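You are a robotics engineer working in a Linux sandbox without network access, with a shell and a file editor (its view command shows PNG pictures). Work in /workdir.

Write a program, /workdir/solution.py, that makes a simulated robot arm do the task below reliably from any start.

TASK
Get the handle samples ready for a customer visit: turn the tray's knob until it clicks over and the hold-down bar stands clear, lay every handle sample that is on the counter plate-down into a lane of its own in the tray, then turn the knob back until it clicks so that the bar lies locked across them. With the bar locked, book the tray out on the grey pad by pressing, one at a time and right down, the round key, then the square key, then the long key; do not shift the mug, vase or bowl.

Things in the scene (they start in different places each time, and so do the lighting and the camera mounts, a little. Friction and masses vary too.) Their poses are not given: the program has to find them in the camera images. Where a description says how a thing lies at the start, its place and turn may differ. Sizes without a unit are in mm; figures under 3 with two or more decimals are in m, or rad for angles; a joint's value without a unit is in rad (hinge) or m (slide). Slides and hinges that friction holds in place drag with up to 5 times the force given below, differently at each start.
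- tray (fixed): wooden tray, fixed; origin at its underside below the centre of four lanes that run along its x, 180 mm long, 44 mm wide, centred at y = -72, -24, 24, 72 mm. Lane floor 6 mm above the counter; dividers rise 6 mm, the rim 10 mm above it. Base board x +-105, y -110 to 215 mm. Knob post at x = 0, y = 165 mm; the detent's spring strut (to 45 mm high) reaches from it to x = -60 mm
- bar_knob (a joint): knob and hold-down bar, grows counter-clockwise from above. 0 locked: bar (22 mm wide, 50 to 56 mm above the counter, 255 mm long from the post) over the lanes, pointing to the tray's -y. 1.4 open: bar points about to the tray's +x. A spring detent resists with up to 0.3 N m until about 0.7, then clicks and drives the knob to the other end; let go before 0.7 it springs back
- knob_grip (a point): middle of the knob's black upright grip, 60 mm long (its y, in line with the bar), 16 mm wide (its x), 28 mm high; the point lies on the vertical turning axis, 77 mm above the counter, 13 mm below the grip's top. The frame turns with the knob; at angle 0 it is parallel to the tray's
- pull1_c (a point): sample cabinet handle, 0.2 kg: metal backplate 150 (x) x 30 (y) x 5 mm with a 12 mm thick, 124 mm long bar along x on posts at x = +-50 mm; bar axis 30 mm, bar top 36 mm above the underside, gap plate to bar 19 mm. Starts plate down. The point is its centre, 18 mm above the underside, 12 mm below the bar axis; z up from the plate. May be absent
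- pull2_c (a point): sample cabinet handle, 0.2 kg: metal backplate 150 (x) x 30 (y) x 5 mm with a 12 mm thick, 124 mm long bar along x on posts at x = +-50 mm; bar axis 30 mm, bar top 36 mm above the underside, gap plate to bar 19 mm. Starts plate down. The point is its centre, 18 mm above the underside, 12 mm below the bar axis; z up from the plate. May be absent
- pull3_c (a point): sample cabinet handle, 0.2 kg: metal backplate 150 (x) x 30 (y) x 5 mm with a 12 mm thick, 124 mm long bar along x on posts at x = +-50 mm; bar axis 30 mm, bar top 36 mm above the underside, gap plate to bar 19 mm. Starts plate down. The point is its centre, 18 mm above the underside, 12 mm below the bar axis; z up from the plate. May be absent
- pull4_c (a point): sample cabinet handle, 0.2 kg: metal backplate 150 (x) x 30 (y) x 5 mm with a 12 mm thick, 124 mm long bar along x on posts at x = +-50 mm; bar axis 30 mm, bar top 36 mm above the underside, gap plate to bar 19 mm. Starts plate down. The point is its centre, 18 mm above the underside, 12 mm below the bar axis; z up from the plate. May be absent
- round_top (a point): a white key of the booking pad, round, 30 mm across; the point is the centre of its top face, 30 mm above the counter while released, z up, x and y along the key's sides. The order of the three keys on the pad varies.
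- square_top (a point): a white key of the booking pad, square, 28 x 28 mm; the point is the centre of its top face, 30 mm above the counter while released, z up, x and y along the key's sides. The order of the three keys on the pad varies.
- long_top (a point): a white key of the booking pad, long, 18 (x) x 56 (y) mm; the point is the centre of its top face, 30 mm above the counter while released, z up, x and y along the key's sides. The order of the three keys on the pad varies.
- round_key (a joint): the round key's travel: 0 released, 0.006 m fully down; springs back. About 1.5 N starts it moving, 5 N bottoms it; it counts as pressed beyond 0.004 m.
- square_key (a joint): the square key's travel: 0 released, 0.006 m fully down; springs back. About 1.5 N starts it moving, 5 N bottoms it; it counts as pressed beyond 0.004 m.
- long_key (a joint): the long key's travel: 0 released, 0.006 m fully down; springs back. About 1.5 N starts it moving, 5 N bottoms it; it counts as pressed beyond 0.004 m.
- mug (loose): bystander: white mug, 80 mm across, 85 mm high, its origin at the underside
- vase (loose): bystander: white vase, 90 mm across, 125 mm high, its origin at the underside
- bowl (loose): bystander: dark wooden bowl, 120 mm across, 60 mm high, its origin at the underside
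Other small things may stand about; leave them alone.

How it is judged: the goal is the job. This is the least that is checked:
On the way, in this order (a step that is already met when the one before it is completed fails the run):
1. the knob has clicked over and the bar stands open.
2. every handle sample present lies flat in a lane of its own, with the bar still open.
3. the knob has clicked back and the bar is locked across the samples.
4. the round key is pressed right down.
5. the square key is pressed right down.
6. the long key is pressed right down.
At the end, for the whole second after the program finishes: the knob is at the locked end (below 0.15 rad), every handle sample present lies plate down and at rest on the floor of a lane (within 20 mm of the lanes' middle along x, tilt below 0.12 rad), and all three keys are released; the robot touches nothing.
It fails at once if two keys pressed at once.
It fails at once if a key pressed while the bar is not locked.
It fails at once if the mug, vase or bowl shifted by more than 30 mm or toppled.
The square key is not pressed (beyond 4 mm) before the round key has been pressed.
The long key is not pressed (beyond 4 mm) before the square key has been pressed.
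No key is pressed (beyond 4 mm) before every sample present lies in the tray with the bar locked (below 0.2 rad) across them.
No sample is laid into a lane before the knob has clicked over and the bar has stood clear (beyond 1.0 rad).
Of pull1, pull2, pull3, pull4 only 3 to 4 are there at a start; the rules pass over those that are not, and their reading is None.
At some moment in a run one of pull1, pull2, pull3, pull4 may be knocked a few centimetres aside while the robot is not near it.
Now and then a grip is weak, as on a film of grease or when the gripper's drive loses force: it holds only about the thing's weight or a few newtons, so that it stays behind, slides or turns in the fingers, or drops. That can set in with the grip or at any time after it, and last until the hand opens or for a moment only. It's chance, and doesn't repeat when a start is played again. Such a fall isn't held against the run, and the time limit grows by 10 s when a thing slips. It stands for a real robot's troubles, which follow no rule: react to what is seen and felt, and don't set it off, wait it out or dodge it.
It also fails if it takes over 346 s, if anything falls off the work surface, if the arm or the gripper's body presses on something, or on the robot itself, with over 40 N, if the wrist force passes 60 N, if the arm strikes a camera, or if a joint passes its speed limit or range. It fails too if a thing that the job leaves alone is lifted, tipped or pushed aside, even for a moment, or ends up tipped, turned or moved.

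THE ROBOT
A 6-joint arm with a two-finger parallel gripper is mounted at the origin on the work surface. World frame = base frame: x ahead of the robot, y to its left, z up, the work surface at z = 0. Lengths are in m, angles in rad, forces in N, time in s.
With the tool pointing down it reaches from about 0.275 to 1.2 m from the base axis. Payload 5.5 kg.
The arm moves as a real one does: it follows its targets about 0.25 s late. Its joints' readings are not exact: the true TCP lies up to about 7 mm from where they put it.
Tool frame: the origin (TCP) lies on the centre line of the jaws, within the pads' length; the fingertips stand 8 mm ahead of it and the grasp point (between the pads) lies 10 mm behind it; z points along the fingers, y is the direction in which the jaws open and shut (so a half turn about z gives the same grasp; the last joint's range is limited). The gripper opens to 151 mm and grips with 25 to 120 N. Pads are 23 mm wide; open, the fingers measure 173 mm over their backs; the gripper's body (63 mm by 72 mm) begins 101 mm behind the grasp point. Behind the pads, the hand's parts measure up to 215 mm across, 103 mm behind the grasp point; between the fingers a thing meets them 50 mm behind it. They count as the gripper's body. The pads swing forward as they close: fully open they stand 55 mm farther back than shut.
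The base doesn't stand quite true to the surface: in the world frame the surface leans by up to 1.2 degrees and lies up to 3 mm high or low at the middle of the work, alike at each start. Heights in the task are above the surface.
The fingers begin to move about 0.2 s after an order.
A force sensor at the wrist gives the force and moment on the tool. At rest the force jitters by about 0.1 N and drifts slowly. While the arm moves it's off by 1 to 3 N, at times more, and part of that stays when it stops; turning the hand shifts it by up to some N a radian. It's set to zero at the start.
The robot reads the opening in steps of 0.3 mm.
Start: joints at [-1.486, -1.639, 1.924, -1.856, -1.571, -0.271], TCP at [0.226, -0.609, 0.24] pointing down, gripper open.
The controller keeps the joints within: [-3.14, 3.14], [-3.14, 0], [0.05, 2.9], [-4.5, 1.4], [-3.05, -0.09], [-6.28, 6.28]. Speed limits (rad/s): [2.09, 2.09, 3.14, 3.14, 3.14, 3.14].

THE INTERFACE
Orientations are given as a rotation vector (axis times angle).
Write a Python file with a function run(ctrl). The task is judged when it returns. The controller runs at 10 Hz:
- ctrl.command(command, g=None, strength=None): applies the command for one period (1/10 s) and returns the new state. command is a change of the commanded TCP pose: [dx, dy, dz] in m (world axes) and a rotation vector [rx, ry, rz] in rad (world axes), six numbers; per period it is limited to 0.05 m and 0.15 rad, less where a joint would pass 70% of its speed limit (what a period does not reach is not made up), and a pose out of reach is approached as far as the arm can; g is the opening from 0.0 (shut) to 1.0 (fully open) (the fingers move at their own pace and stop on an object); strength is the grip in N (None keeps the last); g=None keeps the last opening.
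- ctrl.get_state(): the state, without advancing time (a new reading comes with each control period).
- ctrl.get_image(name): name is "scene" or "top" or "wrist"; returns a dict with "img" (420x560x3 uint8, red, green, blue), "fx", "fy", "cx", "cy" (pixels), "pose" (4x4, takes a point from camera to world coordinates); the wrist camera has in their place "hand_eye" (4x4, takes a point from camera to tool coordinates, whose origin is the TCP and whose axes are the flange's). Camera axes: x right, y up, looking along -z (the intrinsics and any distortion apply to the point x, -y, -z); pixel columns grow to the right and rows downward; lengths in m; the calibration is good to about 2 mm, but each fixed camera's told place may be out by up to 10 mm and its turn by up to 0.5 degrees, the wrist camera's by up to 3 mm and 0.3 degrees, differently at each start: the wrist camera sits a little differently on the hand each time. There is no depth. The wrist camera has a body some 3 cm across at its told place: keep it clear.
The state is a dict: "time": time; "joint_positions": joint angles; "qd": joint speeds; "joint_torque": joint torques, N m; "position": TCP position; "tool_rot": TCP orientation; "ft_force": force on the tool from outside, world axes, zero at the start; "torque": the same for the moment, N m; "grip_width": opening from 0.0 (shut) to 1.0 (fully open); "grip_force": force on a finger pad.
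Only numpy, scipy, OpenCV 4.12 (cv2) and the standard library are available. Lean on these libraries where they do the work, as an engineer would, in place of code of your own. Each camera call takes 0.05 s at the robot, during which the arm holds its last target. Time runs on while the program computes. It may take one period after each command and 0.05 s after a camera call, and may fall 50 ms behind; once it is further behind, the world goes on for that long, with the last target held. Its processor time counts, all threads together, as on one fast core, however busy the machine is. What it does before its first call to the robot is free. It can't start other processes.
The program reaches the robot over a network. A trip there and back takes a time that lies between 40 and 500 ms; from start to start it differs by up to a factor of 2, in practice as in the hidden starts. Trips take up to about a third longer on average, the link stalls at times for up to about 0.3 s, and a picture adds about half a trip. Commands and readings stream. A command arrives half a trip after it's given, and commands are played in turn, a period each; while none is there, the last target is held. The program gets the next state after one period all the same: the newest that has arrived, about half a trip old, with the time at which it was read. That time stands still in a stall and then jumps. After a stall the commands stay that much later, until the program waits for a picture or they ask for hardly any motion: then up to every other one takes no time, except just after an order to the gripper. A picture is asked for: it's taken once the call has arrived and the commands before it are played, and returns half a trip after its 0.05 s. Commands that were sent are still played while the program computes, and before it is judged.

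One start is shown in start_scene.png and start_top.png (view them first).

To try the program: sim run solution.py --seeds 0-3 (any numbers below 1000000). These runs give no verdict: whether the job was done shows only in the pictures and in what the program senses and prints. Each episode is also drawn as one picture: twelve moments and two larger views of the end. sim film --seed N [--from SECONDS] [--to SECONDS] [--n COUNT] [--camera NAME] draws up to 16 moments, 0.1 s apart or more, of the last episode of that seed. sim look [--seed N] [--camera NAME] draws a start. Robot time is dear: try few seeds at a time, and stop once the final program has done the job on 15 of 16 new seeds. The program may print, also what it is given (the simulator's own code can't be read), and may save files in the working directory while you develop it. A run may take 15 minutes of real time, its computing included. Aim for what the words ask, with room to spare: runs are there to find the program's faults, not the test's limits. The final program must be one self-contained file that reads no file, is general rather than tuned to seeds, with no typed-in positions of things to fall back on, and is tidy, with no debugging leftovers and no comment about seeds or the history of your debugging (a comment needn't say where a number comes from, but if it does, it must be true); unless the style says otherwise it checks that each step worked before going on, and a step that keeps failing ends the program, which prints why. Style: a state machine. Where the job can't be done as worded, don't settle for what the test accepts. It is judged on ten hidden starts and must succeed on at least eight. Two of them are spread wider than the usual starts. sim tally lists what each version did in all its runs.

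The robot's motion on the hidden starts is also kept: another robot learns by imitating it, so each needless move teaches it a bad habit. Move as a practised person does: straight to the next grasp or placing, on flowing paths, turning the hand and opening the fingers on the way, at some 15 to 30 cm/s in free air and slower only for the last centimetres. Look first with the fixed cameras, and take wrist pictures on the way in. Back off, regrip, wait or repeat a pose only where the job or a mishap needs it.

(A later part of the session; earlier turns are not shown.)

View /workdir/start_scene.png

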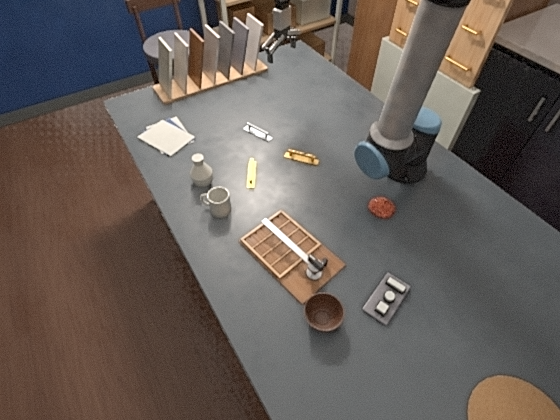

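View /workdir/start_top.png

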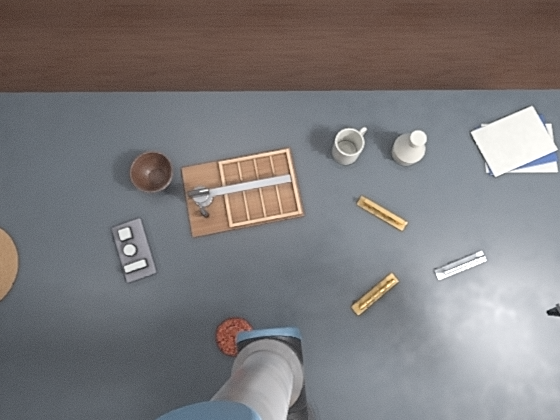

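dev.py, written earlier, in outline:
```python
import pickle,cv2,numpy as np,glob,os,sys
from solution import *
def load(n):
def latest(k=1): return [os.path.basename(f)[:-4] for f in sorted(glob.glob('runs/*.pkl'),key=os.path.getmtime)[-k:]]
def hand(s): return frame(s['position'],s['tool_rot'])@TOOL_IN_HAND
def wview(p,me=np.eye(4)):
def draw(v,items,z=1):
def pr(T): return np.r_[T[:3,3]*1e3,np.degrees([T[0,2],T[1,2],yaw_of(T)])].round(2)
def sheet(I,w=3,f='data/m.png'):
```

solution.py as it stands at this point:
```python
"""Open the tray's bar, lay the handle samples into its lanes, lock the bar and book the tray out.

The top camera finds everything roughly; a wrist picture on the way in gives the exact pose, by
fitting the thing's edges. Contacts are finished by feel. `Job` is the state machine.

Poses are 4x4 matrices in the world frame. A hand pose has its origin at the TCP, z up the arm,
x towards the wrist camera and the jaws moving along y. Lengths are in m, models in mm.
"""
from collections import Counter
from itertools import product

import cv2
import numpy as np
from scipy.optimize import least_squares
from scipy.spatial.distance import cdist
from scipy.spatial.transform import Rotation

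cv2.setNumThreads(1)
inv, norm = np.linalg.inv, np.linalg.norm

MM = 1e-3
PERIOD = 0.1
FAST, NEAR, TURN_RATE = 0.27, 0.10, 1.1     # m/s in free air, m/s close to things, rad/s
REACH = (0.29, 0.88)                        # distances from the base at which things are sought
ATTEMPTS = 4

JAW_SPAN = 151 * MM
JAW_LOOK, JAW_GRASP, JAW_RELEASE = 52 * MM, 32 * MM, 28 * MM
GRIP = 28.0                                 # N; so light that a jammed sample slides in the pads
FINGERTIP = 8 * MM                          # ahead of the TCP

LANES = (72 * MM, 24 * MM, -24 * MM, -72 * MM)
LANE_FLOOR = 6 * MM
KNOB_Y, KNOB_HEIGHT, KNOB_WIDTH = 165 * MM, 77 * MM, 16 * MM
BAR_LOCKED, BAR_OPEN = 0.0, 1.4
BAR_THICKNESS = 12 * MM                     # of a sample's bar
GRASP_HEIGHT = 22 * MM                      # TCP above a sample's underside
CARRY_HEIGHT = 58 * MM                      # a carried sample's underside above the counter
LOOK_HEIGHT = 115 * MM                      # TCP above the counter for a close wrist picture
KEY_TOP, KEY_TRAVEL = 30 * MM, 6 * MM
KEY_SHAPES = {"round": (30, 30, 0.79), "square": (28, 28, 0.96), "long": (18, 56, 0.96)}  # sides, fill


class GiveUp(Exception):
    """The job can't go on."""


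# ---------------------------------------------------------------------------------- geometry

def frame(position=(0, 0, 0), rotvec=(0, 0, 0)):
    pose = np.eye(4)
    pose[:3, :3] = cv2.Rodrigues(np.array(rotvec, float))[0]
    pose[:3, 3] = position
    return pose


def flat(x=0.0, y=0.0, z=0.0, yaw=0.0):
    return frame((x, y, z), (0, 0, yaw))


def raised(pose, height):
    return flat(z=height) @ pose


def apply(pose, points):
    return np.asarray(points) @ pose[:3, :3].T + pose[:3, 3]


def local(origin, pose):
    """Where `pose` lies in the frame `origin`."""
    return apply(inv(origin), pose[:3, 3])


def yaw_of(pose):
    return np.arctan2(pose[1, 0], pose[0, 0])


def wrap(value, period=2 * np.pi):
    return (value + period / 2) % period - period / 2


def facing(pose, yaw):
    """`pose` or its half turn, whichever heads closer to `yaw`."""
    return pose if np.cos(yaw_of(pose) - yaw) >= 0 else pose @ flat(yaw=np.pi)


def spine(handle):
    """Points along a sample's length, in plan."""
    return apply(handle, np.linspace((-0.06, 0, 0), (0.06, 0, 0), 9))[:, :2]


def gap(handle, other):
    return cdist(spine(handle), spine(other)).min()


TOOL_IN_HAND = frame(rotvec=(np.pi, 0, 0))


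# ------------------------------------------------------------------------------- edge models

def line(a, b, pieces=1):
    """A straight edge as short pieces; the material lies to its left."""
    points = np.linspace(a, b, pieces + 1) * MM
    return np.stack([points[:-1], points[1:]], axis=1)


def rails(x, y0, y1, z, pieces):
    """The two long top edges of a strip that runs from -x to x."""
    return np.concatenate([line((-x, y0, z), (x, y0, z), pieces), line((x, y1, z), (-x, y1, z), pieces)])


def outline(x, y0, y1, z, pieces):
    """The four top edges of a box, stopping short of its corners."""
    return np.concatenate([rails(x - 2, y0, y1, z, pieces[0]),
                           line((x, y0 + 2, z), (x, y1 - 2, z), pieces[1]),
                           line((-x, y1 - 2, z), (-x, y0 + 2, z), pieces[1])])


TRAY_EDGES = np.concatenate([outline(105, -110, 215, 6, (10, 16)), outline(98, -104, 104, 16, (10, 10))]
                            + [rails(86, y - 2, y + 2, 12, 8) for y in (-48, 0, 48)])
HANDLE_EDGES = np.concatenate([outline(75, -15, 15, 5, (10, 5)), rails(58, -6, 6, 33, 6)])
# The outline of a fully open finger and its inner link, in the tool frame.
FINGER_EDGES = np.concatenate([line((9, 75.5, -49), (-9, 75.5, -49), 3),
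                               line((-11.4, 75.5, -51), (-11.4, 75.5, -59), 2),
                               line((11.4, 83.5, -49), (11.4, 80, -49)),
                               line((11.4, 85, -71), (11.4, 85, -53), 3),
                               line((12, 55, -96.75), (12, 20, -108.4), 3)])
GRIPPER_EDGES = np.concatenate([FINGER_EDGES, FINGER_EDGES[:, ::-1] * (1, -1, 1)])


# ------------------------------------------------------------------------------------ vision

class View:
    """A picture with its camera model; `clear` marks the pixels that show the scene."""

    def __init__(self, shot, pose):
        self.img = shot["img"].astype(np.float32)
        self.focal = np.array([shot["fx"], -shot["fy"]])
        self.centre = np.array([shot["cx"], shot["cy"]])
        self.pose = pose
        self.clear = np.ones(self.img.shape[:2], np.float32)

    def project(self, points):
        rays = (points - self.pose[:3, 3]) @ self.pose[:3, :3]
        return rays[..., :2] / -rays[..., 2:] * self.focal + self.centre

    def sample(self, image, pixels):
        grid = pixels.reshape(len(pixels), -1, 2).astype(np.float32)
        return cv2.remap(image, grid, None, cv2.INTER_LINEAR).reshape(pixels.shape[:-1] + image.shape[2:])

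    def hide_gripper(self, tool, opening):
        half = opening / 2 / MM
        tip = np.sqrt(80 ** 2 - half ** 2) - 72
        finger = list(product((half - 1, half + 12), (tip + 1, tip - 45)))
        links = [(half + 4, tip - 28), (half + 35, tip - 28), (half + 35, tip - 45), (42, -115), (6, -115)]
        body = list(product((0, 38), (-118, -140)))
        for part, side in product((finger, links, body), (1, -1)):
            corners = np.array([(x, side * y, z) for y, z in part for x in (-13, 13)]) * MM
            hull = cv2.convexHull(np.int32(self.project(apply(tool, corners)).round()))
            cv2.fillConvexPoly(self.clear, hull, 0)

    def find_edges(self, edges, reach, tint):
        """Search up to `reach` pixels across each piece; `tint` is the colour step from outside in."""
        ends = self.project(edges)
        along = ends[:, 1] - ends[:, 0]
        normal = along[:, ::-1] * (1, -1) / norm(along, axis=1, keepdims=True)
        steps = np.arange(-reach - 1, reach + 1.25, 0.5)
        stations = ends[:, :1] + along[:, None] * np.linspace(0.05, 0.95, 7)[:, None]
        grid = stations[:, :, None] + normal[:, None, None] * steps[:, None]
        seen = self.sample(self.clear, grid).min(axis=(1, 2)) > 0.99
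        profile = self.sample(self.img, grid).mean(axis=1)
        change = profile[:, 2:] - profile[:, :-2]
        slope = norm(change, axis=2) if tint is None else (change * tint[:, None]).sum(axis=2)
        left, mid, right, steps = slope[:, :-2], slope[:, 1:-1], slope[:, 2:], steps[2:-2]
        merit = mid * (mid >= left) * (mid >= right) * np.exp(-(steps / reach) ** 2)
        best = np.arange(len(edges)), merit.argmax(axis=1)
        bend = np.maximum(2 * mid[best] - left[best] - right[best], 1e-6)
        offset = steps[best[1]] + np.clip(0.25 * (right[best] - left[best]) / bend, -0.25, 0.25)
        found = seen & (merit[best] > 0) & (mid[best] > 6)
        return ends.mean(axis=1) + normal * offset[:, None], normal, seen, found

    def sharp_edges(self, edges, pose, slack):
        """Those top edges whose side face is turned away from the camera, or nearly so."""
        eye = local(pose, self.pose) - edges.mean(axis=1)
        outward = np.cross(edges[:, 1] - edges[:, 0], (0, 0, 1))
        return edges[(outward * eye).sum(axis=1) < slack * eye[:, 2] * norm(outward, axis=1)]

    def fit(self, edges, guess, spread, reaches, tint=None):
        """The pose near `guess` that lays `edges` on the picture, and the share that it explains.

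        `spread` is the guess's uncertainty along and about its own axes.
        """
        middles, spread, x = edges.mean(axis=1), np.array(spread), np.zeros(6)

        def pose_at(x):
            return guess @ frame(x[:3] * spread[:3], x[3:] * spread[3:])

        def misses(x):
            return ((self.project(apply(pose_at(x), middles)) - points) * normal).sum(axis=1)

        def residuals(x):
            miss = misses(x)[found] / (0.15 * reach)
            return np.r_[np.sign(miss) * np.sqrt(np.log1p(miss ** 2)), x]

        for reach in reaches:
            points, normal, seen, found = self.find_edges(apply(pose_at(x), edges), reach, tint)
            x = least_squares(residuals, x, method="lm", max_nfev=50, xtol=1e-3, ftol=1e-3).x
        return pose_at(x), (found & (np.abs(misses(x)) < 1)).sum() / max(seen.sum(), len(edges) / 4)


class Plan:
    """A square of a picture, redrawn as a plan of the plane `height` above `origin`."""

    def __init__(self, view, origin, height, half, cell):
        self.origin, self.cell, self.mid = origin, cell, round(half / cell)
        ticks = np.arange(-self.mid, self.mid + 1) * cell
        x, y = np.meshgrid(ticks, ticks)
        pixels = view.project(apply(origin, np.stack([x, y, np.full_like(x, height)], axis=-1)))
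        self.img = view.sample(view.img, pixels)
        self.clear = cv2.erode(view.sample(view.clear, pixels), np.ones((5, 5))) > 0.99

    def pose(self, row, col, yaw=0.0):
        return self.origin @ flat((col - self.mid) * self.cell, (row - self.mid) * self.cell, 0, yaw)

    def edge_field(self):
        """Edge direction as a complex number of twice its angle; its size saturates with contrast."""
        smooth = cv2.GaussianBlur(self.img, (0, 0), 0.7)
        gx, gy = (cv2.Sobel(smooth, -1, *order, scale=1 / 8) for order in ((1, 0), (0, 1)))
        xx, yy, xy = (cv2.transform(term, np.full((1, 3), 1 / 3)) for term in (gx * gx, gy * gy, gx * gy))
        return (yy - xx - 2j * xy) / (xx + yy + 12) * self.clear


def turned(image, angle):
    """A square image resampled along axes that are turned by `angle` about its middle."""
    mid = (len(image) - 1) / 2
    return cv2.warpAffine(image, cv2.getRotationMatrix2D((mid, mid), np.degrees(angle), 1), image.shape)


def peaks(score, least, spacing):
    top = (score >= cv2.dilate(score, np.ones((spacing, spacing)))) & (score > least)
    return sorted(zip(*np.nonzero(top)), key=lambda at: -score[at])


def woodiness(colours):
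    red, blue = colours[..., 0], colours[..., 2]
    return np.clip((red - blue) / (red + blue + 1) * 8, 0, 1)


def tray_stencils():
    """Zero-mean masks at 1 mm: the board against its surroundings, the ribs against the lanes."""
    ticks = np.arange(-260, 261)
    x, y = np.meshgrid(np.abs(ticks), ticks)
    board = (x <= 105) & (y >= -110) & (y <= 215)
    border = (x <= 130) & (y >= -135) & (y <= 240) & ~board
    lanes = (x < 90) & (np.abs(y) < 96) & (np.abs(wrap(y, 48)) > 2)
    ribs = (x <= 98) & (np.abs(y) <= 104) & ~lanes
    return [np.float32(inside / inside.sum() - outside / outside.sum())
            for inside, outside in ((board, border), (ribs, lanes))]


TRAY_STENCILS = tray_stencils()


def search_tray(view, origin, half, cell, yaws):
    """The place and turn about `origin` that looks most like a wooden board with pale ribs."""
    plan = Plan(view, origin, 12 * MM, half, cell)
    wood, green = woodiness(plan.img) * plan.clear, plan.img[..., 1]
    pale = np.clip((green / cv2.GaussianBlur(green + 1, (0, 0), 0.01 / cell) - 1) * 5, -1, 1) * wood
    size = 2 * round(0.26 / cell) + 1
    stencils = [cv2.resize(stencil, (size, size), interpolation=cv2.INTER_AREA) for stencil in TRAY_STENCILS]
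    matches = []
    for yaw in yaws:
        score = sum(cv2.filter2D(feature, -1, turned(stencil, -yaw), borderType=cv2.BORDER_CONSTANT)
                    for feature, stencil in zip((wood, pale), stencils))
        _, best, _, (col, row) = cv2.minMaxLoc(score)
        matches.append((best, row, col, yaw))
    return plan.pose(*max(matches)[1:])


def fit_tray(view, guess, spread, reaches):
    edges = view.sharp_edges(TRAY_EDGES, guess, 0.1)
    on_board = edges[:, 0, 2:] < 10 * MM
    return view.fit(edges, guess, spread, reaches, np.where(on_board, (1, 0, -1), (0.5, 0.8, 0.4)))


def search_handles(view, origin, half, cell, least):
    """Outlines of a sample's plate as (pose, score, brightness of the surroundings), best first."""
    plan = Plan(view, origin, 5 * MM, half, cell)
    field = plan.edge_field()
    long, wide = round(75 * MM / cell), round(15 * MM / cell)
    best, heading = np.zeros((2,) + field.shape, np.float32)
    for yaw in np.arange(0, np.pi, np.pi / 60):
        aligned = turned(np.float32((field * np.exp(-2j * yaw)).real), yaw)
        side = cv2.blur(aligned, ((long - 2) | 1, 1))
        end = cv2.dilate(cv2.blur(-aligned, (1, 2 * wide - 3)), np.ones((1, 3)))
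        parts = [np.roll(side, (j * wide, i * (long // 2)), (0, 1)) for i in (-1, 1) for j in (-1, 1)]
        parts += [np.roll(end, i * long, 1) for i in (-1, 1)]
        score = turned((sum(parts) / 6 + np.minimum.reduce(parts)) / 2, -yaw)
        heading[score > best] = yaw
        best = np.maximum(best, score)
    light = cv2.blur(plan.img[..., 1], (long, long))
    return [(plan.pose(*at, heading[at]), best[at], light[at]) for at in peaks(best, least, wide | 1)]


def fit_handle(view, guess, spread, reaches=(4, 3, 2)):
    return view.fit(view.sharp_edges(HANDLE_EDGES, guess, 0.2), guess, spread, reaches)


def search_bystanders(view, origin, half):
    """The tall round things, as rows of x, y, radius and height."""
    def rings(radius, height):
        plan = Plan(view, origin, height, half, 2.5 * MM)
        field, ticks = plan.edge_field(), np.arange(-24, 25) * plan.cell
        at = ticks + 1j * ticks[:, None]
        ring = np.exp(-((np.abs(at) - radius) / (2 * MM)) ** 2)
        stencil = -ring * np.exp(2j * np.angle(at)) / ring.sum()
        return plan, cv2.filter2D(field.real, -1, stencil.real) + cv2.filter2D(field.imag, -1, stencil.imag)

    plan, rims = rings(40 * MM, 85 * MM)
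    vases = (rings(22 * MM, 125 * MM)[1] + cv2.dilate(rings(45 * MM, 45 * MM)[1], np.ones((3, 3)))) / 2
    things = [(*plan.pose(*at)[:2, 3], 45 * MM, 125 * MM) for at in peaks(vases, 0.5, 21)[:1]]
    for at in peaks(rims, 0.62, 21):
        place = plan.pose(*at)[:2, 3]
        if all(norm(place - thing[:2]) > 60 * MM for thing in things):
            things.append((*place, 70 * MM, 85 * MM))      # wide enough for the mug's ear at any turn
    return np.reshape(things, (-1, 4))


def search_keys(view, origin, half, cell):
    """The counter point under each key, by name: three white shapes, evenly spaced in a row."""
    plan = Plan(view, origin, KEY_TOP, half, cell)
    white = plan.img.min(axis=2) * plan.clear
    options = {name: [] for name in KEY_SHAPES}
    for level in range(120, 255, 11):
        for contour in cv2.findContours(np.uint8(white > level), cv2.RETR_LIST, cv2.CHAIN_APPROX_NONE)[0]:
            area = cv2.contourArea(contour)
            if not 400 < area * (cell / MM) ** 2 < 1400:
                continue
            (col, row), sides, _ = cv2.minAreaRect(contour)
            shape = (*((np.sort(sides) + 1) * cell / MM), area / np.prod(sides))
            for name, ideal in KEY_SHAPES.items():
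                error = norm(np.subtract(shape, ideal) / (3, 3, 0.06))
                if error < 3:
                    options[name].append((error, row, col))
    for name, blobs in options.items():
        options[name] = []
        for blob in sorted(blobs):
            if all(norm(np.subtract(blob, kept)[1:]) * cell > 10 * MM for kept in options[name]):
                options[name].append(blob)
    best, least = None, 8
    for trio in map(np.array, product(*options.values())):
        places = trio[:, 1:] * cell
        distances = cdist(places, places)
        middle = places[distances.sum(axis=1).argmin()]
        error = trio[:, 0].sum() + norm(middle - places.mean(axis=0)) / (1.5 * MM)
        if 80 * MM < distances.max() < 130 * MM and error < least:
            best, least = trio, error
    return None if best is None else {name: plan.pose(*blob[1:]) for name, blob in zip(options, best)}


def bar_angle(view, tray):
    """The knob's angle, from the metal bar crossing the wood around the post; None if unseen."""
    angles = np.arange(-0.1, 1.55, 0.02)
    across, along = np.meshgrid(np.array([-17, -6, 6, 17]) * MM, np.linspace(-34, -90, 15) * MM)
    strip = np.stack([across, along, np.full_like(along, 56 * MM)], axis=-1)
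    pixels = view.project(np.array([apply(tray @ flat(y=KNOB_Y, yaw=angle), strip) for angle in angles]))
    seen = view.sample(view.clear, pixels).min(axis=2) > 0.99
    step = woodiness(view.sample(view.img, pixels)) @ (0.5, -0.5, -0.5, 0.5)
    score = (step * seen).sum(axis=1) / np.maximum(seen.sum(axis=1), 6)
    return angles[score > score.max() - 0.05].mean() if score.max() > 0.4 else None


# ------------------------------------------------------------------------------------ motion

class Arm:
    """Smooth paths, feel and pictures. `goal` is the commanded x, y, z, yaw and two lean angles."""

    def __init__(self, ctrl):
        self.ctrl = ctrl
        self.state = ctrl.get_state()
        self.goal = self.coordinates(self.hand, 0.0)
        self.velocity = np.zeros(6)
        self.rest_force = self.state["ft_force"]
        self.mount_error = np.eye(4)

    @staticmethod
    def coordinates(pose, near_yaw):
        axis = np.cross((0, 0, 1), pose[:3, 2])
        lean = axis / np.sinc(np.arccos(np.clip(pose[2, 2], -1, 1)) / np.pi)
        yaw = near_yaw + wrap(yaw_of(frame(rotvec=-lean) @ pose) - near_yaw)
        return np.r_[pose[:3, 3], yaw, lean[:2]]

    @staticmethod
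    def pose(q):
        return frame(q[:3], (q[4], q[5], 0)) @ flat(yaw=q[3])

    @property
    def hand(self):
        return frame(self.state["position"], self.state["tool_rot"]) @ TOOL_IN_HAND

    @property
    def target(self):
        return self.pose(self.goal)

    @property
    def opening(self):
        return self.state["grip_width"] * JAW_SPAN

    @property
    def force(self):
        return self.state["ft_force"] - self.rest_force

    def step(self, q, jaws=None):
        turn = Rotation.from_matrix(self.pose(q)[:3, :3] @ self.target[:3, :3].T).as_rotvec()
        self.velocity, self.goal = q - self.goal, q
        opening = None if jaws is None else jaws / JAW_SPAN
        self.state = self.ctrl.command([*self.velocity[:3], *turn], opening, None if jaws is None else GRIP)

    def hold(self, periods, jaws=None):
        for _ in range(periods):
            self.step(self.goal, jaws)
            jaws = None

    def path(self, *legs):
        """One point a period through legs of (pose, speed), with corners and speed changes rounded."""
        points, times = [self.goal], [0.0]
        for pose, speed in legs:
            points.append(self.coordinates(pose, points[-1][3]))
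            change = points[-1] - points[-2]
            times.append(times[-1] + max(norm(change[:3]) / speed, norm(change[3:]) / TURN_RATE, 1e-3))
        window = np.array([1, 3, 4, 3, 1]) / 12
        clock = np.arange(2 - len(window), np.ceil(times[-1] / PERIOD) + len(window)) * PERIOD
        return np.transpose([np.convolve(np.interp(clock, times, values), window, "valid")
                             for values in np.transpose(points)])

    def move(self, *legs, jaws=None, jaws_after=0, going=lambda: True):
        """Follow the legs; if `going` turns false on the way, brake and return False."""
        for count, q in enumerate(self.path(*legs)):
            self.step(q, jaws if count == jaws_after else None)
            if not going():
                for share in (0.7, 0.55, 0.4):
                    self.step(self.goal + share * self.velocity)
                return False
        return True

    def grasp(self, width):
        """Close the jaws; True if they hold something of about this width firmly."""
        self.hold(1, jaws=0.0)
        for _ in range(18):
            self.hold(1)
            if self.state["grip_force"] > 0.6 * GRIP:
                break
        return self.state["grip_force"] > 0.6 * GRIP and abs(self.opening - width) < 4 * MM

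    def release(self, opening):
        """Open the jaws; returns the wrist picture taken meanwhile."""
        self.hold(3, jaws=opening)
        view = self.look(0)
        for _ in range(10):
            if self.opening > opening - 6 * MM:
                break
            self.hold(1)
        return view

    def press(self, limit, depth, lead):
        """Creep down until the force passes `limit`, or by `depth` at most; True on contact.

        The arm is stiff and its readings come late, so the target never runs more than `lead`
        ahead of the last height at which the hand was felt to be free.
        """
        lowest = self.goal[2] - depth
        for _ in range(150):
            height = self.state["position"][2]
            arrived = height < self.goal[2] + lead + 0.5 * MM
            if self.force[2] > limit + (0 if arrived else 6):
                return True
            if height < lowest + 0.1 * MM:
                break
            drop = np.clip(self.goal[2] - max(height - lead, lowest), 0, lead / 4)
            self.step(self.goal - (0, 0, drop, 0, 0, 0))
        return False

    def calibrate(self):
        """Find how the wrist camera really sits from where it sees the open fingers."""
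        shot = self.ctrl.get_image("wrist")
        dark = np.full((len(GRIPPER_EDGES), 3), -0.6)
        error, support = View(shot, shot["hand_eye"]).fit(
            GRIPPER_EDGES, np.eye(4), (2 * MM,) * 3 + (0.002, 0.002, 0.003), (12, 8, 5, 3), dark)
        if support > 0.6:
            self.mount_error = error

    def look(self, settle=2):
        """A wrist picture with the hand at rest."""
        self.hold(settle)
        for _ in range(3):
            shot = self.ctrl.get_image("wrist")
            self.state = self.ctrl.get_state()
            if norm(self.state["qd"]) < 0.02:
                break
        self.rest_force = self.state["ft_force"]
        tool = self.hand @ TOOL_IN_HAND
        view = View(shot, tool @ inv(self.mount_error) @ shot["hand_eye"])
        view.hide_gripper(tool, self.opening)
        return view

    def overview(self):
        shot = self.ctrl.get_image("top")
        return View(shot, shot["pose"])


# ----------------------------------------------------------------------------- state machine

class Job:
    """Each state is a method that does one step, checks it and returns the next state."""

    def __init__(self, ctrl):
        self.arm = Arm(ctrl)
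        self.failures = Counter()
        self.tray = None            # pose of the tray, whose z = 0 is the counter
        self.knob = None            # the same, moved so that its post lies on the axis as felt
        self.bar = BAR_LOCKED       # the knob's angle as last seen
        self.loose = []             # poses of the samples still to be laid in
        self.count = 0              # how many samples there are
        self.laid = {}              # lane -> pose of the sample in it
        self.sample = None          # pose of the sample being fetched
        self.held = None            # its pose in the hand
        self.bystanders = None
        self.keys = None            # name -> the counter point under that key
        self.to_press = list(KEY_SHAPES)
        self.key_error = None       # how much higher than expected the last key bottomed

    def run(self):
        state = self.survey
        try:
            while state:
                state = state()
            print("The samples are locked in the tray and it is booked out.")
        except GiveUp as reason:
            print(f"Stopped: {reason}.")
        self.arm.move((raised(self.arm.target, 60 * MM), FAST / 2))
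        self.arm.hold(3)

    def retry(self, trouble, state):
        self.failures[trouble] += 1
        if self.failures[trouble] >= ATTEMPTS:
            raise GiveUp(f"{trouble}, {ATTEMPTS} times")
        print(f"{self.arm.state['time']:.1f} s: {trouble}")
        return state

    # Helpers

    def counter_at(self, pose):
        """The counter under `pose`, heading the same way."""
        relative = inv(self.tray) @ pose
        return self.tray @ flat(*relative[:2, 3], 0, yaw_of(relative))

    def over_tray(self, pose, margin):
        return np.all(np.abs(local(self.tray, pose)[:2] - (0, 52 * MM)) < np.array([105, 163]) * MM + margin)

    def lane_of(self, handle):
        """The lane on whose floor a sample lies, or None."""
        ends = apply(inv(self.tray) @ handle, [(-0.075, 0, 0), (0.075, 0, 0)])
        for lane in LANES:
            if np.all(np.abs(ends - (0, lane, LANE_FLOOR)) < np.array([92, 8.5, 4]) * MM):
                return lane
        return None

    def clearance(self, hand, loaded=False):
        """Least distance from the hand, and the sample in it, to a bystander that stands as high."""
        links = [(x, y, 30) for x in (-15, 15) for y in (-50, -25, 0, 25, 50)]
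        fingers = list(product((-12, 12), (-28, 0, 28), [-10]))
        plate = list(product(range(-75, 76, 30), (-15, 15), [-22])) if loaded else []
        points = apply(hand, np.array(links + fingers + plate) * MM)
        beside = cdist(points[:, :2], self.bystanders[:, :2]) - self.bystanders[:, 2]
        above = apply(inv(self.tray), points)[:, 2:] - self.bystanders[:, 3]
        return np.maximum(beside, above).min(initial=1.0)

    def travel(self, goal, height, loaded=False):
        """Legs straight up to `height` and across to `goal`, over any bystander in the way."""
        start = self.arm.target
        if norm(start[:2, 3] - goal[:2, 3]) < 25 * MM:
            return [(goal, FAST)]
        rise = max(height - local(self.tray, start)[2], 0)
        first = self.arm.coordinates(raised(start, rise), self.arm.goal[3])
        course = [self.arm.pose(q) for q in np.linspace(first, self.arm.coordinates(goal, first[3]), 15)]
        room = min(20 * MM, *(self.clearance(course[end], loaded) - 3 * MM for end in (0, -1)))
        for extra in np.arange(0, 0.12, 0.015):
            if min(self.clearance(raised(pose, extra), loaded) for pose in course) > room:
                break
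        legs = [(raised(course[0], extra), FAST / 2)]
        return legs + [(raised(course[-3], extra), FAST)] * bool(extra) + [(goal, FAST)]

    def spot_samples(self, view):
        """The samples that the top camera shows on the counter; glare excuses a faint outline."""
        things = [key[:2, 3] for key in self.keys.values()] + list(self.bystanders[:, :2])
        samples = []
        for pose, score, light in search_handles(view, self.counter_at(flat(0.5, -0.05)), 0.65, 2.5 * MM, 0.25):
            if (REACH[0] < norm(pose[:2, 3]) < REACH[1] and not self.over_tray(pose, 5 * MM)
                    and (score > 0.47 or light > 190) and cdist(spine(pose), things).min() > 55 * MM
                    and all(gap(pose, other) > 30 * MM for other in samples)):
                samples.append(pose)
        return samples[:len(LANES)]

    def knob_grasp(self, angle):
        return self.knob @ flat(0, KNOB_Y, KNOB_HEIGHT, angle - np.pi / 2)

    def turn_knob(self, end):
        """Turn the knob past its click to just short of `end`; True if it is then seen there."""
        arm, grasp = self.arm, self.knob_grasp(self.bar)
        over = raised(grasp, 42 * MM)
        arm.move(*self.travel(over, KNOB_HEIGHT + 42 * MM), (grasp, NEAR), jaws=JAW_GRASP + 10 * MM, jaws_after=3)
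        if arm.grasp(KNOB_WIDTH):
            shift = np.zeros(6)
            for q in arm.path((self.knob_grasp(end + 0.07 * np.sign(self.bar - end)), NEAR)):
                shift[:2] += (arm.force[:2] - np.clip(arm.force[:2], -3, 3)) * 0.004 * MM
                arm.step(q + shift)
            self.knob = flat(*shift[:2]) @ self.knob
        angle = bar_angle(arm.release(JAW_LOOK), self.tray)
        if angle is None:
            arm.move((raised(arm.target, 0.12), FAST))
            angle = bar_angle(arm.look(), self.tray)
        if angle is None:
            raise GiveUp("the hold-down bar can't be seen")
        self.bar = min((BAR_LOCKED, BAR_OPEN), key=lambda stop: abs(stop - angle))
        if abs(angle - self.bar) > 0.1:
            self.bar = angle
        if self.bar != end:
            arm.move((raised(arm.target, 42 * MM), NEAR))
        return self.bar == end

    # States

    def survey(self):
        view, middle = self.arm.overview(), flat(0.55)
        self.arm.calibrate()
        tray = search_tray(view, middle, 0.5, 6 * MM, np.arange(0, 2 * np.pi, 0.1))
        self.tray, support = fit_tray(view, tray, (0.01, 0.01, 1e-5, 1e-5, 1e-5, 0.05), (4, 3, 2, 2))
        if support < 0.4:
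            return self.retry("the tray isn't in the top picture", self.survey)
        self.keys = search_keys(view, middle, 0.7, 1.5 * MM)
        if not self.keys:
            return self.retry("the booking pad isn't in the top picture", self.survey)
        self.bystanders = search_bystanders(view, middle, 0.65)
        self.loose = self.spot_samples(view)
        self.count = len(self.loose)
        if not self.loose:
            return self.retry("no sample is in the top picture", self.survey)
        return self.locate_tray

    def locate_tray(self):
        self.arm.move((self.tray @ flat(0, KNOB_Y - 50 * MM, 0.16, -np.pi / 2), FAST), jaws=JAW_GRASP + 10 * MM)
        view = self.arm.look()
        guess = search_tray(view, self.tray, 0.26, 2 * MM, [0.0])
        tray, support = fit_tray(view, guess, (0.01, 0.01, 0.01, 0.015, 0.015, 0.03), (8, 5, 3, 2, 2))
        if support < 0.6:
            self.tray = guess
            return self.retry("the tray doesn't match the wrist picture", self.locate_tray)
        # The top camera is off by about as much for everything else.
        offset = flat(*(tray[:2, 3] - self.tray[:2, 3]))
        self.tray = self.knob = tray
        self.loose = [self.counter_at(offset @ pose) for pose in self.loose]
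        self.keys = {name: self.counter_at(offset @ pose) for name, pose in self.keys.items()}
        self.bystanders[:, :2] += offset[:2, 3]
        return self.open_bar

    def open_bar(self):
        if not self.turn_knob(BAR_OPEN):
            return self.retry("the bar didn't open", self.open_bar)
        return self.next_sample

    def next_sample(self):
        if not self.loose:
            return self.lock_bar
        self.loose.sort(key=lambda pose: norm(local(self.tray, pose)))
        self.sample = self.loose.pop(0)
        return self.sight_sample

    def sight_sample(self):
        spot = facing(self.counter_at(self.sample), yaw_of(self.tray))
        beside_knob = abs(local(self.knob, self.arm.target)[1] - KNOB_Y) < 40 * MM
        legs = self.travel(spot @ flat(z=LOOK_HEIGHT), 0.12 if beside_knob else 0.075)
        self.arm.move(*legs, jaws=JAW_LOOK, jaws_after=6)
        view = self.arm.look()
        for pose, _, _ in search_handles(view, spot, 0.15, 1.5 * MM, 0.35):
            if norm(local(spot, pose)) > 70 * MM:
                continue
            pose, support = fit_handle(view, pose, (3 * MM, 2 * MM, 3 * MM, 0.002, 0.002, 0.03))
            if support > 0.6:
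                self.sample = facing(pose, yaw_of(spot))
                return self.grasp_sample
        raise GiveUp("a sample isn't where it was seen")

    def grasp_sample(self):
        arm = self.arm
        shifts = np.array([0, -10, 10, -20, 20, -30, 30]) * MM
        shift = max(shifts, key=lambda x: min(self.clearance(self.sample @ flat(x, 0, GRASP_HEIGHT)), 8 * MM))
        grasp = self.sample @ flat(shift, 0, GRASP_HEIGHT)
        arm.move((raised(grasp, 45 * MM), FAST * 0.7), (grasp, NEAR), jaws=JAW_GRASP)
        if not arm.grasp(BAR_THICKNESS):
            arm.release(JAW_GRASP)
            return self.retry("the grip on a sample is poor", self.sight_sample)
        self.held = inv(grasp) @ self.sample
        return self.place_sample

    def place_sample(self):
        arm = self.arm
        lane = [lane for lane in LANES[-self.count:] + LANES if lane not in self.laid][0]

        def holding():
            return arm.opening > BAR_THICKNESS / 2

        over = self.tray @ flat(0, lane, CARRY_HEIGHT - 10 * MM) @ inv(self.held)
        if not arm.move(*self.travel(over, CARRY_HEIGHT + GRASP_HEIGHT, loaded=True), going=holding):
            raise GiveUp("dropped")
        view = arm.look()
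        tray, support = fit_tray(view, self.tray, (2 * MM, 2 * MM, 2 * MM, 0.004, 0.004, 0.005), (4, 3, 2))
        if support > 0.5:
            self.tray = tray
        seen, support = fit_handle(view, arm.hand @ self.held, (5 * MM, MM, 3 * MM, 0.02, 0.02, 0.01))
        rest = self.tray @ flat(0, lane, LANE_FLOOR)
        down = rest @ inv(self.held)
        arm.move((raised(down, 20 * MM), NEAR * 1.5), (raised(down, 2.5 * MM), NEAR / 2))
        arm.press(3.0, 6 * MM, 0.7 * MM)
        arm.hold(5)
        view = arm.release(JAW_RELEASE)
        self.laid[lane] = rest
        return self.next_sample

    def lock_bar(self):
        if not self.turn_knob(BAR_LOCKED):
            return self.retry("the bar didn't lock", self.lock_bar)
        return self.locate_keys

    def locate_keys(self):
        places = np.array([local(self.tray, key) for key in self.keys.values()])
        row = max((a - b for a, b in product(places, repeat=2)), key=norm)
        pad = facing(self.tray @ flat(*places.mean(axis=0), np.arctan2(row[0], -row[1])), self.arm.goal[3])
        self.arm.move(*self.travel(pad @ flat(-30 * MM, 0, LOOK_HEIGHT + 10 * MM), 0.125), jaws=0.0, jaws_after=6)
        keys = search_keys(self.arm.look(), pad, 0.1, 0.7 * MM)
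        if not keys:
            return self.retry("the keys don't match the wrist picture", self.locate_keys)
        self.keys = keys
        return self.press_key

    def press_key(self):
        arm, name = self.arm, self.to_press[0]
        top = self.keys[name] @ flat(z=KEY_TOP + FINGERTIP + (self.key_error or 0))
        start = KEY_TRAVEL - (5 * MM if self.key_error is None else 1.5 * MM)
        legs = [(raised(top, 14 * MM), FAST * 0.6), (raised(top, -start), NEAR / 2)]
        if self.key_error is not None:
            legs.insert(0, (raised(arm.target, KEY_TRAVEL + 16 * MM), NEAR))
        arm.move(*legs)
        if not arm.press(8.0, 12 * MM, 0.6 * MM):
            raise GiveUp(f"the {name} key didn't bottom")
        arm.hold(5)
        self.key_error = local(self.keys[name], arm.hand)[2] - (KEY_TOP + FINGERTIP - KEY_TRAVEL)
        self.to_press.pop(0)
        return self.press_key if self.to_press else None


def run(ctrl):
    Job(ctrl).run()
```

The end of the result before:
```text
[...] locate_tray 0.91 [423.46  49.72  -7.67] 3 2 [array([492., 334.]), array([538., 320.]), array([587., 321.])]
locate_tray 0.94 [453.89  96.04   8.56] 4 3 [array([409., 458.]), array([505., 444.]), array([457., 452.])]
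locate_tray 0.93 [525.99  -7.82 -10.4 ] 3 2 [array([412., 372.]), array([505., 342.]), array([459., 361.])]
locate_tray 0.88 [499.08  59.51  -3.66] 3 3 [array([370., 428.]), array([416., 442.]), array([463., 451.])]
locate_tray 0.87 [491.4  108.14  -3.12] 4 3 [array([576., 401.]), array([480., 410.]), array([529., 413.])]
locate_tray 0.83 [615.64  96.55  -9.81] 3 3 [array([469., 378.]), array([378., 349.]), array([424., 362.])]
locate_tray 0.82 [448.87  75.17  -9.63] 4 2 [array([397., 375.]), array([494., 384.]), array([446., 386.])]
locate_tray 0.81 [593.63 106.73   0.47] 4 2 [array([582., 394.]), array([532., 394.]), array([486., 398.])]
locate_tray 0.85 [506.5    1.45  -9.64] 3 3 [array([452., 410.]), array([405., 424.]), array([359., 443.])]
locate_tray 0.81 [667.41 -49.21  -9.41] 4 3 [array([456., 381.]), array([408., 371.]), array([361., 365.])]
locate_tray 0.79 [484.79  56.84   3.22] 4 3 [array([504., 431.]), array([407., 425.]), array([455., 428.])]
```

```bash
cd /workdir; cat solution.py harness.py > trial.py; sim run trial.py --seeds 14; cat > rep.py <<'E'
from dev import *
n=sys.argv[1] if len(sys.argv)>1 and sys.argv[1]!='-' else latest()[0]
L,P,E=load(n); me=E[-1][4]
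for k,e in enumerate(E):
    b=E[k+1][1] if k+1<len(E) else len(L)
    F=max([norm(l[2]['ft_force']) for l in L[e[1]:b]]+[0])
    print(e[0],e[1],'%.1f s'%e[2],'Fmax %.1f'%F, pr(e[3]['tray']) if e[3]['tray'] is not None else '', pr(e[3]['sample']) if e[0]=='grasp_sample' else '',e[3]['key_error'] or '')
for r in sys.argv[2:]: dump(L,*map(int,r.split(':')))
I=[]
for p in P[2:]:
    im=draw(wview(p,me),[]); cv2.putText(im,f"{p['tag']} {p['i']}",(5,15),0,.5,(0,255,255)); I.append(im)
sheet(I,4)
E
python3 rep.py
```

View /workdir/data/m.png

```text
seed 14: ran (16.67 s, 1.01 s of it while the program computed)
  peaks (forces smoothed over 0.04 s; joint_speed as a share of its limit): {'wrist_N': 1.19, 'joint_speed': 0.46}
  printed:
    log 69f7aa27
    Stopped: a sample isn't where it was seen.
seed 14 drawn, picture: /workdir/pics/film_27_14.png
1 run
survey 0 0.0 s Fmax 0.0   
locate_tray 0 1.6 s Fmax 2.8 [453.89  96.04   0.    -0.    -0.     8.56]  
open_bar 38 6.3 s Fmax 1.7 [452.21 142.69   8.12  -0.42   0.16   7.92]  
next_sample 74 10.3 s Fmax 0.0 [452.21 142.69   8.12  -0.42   0.16   7.92]  
sight_sample 74 10.3 s Fmax 2.3 [452.21 142.69   8.12  -0.42   0.16   7.92]  
end 113 15.1 s Fmax 0.0 [452.21 142.69   8.12  -0.42   0.16   7.92]
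```

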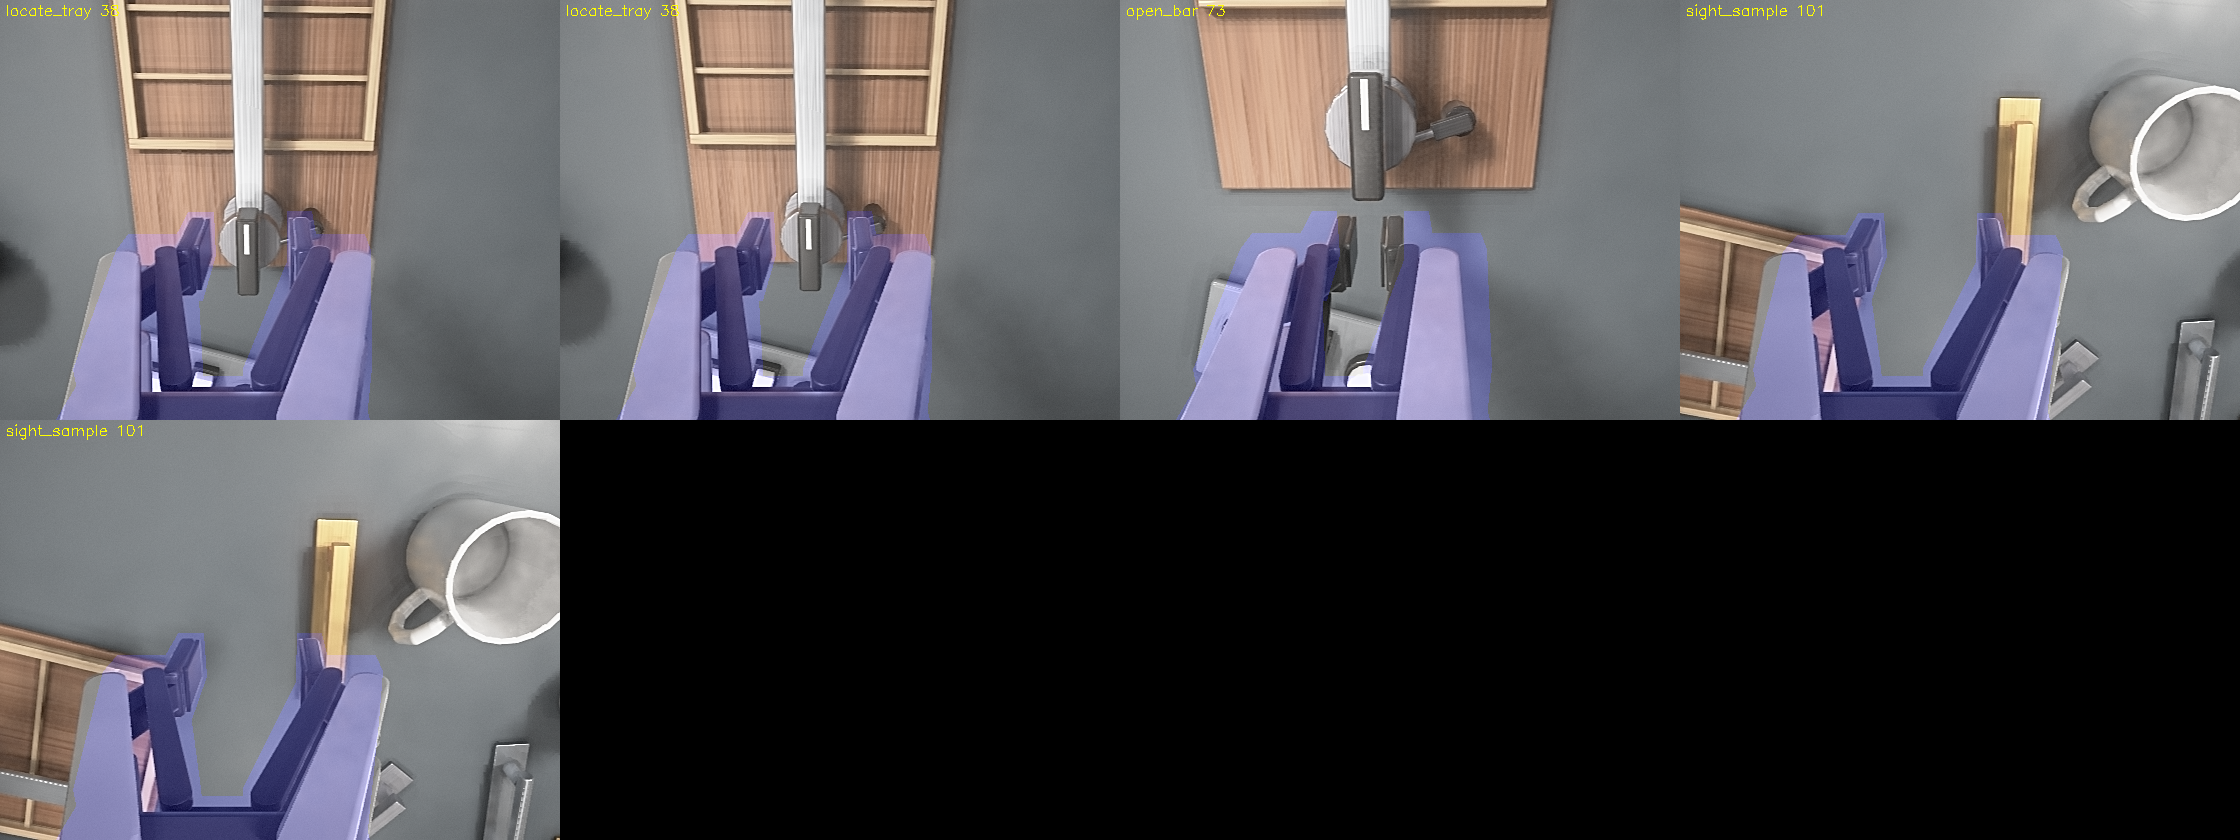

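```bash
cd /workdir; python3 rep.py - 30:80 | tail -50; python3 - <<'E'
from dev import *
L,P,E=load(latest()[0])
for p in P: print(p['i'],round(p['before']['time'],3),round(p['state']['time'],3),(p['state']['position']-L[p['i']-1][0][:3])*1e3,norm(p['state']['qd']),p['state']['grip_width']*151)
E
```

```text
30 4.75 [420.32 145.69 166.26] -1.41 [ -31.61 -132.61   13.02] [0.6 0.1 0.7] tz -0.00 w 41.9 f 0.0 
31 4.85 [426.7  170.56 163.83] -1.41 [ -31.35 -131.6    12.98] [-0.6  0.4 -0.1] tz 0.01 w 41.9 f 0.0 
32 4.95 [431.93 190.91 161.84] -1.42 [ -29.92 -126.06   12.55] [-0.3  0.4 -1.1] tz 0.01 w 41.9 f 0.0 
33 5.06 [435.19 203.59 160.6 ] -1.42 [ -25.97 -110.67   11.16] [ 1.1 -1.7 -1.9] tz 0.00 w 41.9 f 0.0 
34 5.16 [436.51 208.76 160.1 ] -1.42 [-20.72 -90.03   9.21] [ 1.1 -0.7  0.2] tz -0.00 w 41.9 f 0.0 
35 5.23 [436.77 209.76 160.  ] -1.42 [-16.25 -72.13   7.49] [-0.1 -0.3  0.1] tz 0.00 w 41.9 f 0.0 
36 5.35 [436.77 209.76 160.  ] -1.42 [ -9.72 -45.39   4.9 ] [ 1.  -0.1 -0. ] tz -0.01 w 41.9 f 0.0 
37 5.46 [436.77 209.76 160.  ] -1.42 [ -5.34 -25.98   2.88] [-0.5  0.5 -0.6] tz -0.00 w 41.9 f 0.0 
38 6.37 [436.6  211.86 159.27] -1.42 [ 0.14 -2.13  0.71] [-0.  -0.2  0.1] tz -0.01 w 41.9 f 0.0 
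39 6.48 [435.92 220.27 156.35] -1.42 [  0.83 -10.5    3.63] [ 0.2 -0.2  0.3] tz 0.00 w 41.9 f 0.0 
40 6.58 [434.55 237.14 150.5 ] -1.42 [  2.22 -27.32   9.48] [ 0.2 -0.3  0.2] tz -0.01 w 41.9 f 0.0 
41 6.67 [432.69 259.99 142.41] -1.43 [  4.02 -49.75  17.41] [ 0.3 -0.1  0.6] tz 0.00 w 41.9 f 0.0 0.27814569536423844
42 6.76 [430.9  282.05 133.44] -1.43 [  5.74 -69.95  25.77] [ 0.3  0.2 -0. ] tz 0.00 w 41.9 f 0.0 
43 6.87 [429.65 297.38 124.14] -1.43 [  6.67 -80.9   33.5 ] [-0.2 -1.  -0.5] tz -0.01 w 41.9 f 0.0 
44 6.98 [429.06 304.63 114.48] -1.43 [  6.7 -77.8  39.7] [-0.6  0.1  0.1] tz -0.01 w 41.9 f 0.0 
45 7.09 [428.92 306.34 104.56] -1.43 [  5.9  -63.26  43.85] [-0.9 -0.6 -0.2] tz 0.00 w 41.9 f 0.0 
46 7.17 [428.92 306.34  95.39] -1.43 [  4.92 -48.33  47.22] [ 1.1 -1.3  0.1] tz 0.01 w 41.9 f 0.0 
47 7.29 [428.92 306.34  88.7 ] -1.43 [  3.32 -28.61  44.4 ] [0.1 0.  0.6] tz 0.01 w 41.9 f 0.0 
48 7.37 [428.92 306.34  85.34] -1.43 [  2.38 -18.7   41.06] [0.  0.8 0.1] tz 0.00 w 41.9 f 0.0 
49 7.48 [428.92 306.34  84.49] -1.43 [ 1.28 -8.67 30.94] [-0.2  1.1  1. ] tz 0.00 w 41.9 f 0.0 
50 7.58 [428.92 306.34  84.48] -1.43 [ 0.71 -4.21 21.71] [ 0.1  1.  -0.8] tz 0.01 w 41.9 f 0.0 
51 7.62 [428.92 306.34  84.48] -1.43 [ 0.56 -3.1  18.16] [-0.8  1.3 -0.6] tz 0.00 w 41.9 f 0.0 0.0
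52 7.78 [428.92 306.34  84.48] -1.43 [ 0.12 -0.93  7.68] [-0.4  0.1 -0.1] tz 0.00 w 41.9 f 0.0 
53 7.88 [428.92 306.34  84.48] -1.43 [ 0.   -0.48  4.13] [-0.6  0.3  0.1] tz 0.00 w 41.9 f 0.0 
54 7.99 [428.92 306.34  84.48] -1.43 [-0.02 -0.19  1.78] [ 0.6  0.5 -0.2] tz 0.00 w 41.9 f 0.0 
55 8.07 [428.92 306.34  84.48] -1.43 [-0.01 -0.09  0.95] [0.3 0.5 0.1] tz 0.00 w 40.5 f 0.0 
56 8.18 [428.92 306.34  84.48] -1.43 [-0.04 -0.04  0.39] [ 0.4  0.7 -0.2] tz 0.00 w 23.7 f 0.0 
57 8.28 [428.92 306.34  84.48] -1.43 [ 0.   -0.    0.21] [0.3 0.3 0. ] tz 0.01 w 8.9 f 0.0 
58 8.38 [428.92 306.34  84.48] -1.43 [-0.02  0.    0.07] [-0.1  0.4  0.2] tz 0.02 w 0.0 f 0.0 
59 8.45 [428.92 306.34  84.48] -1.43 [-0.03  0.01  0.03] [-0.1  0.4  0.3] tz 0.01 w 0.0 f 0.0 
60 8.58 [428.92 306.34  84.48] -1.43 [0.01 0.01 0.01] [0.  0.4 0.1] tz 0.02 w -0.0 f 0.0 
61 8.67 [428.92 306.34  84.48] -1.43 [-0.02  0.03 -0.01] [-0.1  0.5  0.2] tz 0.01 w -0.0 f 0.0 
62 8.77 [428.92 306.34  84.48] -1.43 [-0.02  0.03 -0.02] [-0.   0.4  0.2] tz 0.01 w 0.0 f 0.0 
63 8.88 [428.92 306.34  84.48] -1.43 [ 0.    0.02 -0.01] [0.1 0.5 0.3] tz 0.01 w -0.0 f 0.0 
64 8.95 [428.92 306.34  84.48] -1.43 [-0.    0.02 -0.  ] [0.  0.6 0.2] tz 0.01 w 0.0 f 0.0 
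65 9.07 [428.92 306.34  84.48] -1.43 [-0.    0.01 -0.02] [-0.   0.5  0.2] tz 0.00 w 0.0 f 0.0 
66 9.18 [428.92 306.34  84.48] -1.43 [ 0.    0.01 -0.01] [-0.1  0.5  0.3] tz 0.02 w 0.0 f 0.0 
67 9.29 [428.92 306.34  84.48] -1.43 [-0.    0.02 -0.  ] [-0.1  0.4  0.4] tz 0.01 w 0.0 f 0.0 
68 9.39 [428.92 306.34  84.48] -1.43 [0.01 0.02 0.  ] [-0.1  0.5  0.1] tz 0.01 w 0.0 f 0.0 
69 9.49 [428.92 306.34  84.48] -1.43 [-0.01  0.03 -0.01] [-0.1  0.5  0.2] tz 0.01 w -0.0 f 0.0 
70 9.58 [428.92 306.34  84.48] -1.43 [-0.02  0.02 -0.02] [-0.3  0.5  0.3] tz 0.01 w 0.0 f 0.0 0.34437086092715236
71 9.68 [428.92 306.34  84.48] -1.43 [-0.04  0.03 -0.03] [-0.1  0.4  0.4] tz 0.02 w 0.0 f 0.0 
72 9.79 [428.92 306.34  84.48] -1.43 [-0.    0.02 -0.  ] [-0.2  0.4  0.3] tz -0.00 w -0.0 f 0.0 
73 10.31 [428.92 306.34  84.48] -1.43 [-0.    0.03 -0.01] [-0.1  0.4  0.2] tz 0.00 w 51.7 f 0.0 
74 10.39 [428.92 306.34  85.61] -1.43 [-0.01  0.03 -1.13] [-0.1  0.5  0.2] tz 0.01 w 52.0 f 0.0 
75 10.50 [428.92 306.34  90.11] -1.43 [-0.03  0.02 -5.65] [-0.1  0.5  0.2] tz 0.01 w 52.0 f 0.0 
76 10.62 [428.92 306.34  99.11] -1.43 [ -0.02   0.02 -14.64] [-0.1  0.3  0.2] tz 0.01 w 52.0 f 0.0 
77 10.72 [429.85 304.95 110.56] -1.43 [ -0.97   1.4  -25.97] [ 0.1  0.4 -0. ] tz 0.01 w 52.0 f 0.0 
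78 10.81 [433.79 299.08 120.14] -1.39 [ -4.98   7.25 -34.8 ] [-0.1  0.4 -0.3] tz 0.01 w 52.0 f 0.0 
79 10.89 [442.1  286.7  125.39] -1.33 [-13.29  19.61 -38.01] [ 0.   0.7 -0.4] tz 0.00 w 52.0 f 0.0 
0 0.0 0.283 [-433.47 -571.31   54.86] 0.002085186564777687 150.85981432360745
0 0.283 0.7 [-433.5  -571.32   54.85] 0.0015530157271962663 150.85981432360745
38 5.458 5.858 [-0.35 -1.59  0.17] 0.043844123187948114 41.90550397877984
38 5.858 6.267 [-0.01 -0.05  0.01] 0.0020839420907125235 41.90550397877984
73 9.792 10.208 [-0.01  0.02 -0.02] 0.0019883578201552125 38.273693633952256
101 13.017 13.417 [-0.65  1.01 -0.03] 0.05323621555589604 51.96282493368701
101 13.417 13.842 [-0.04  0.05 -0.01] 0.0017558543947806826 51.96282493368701
```

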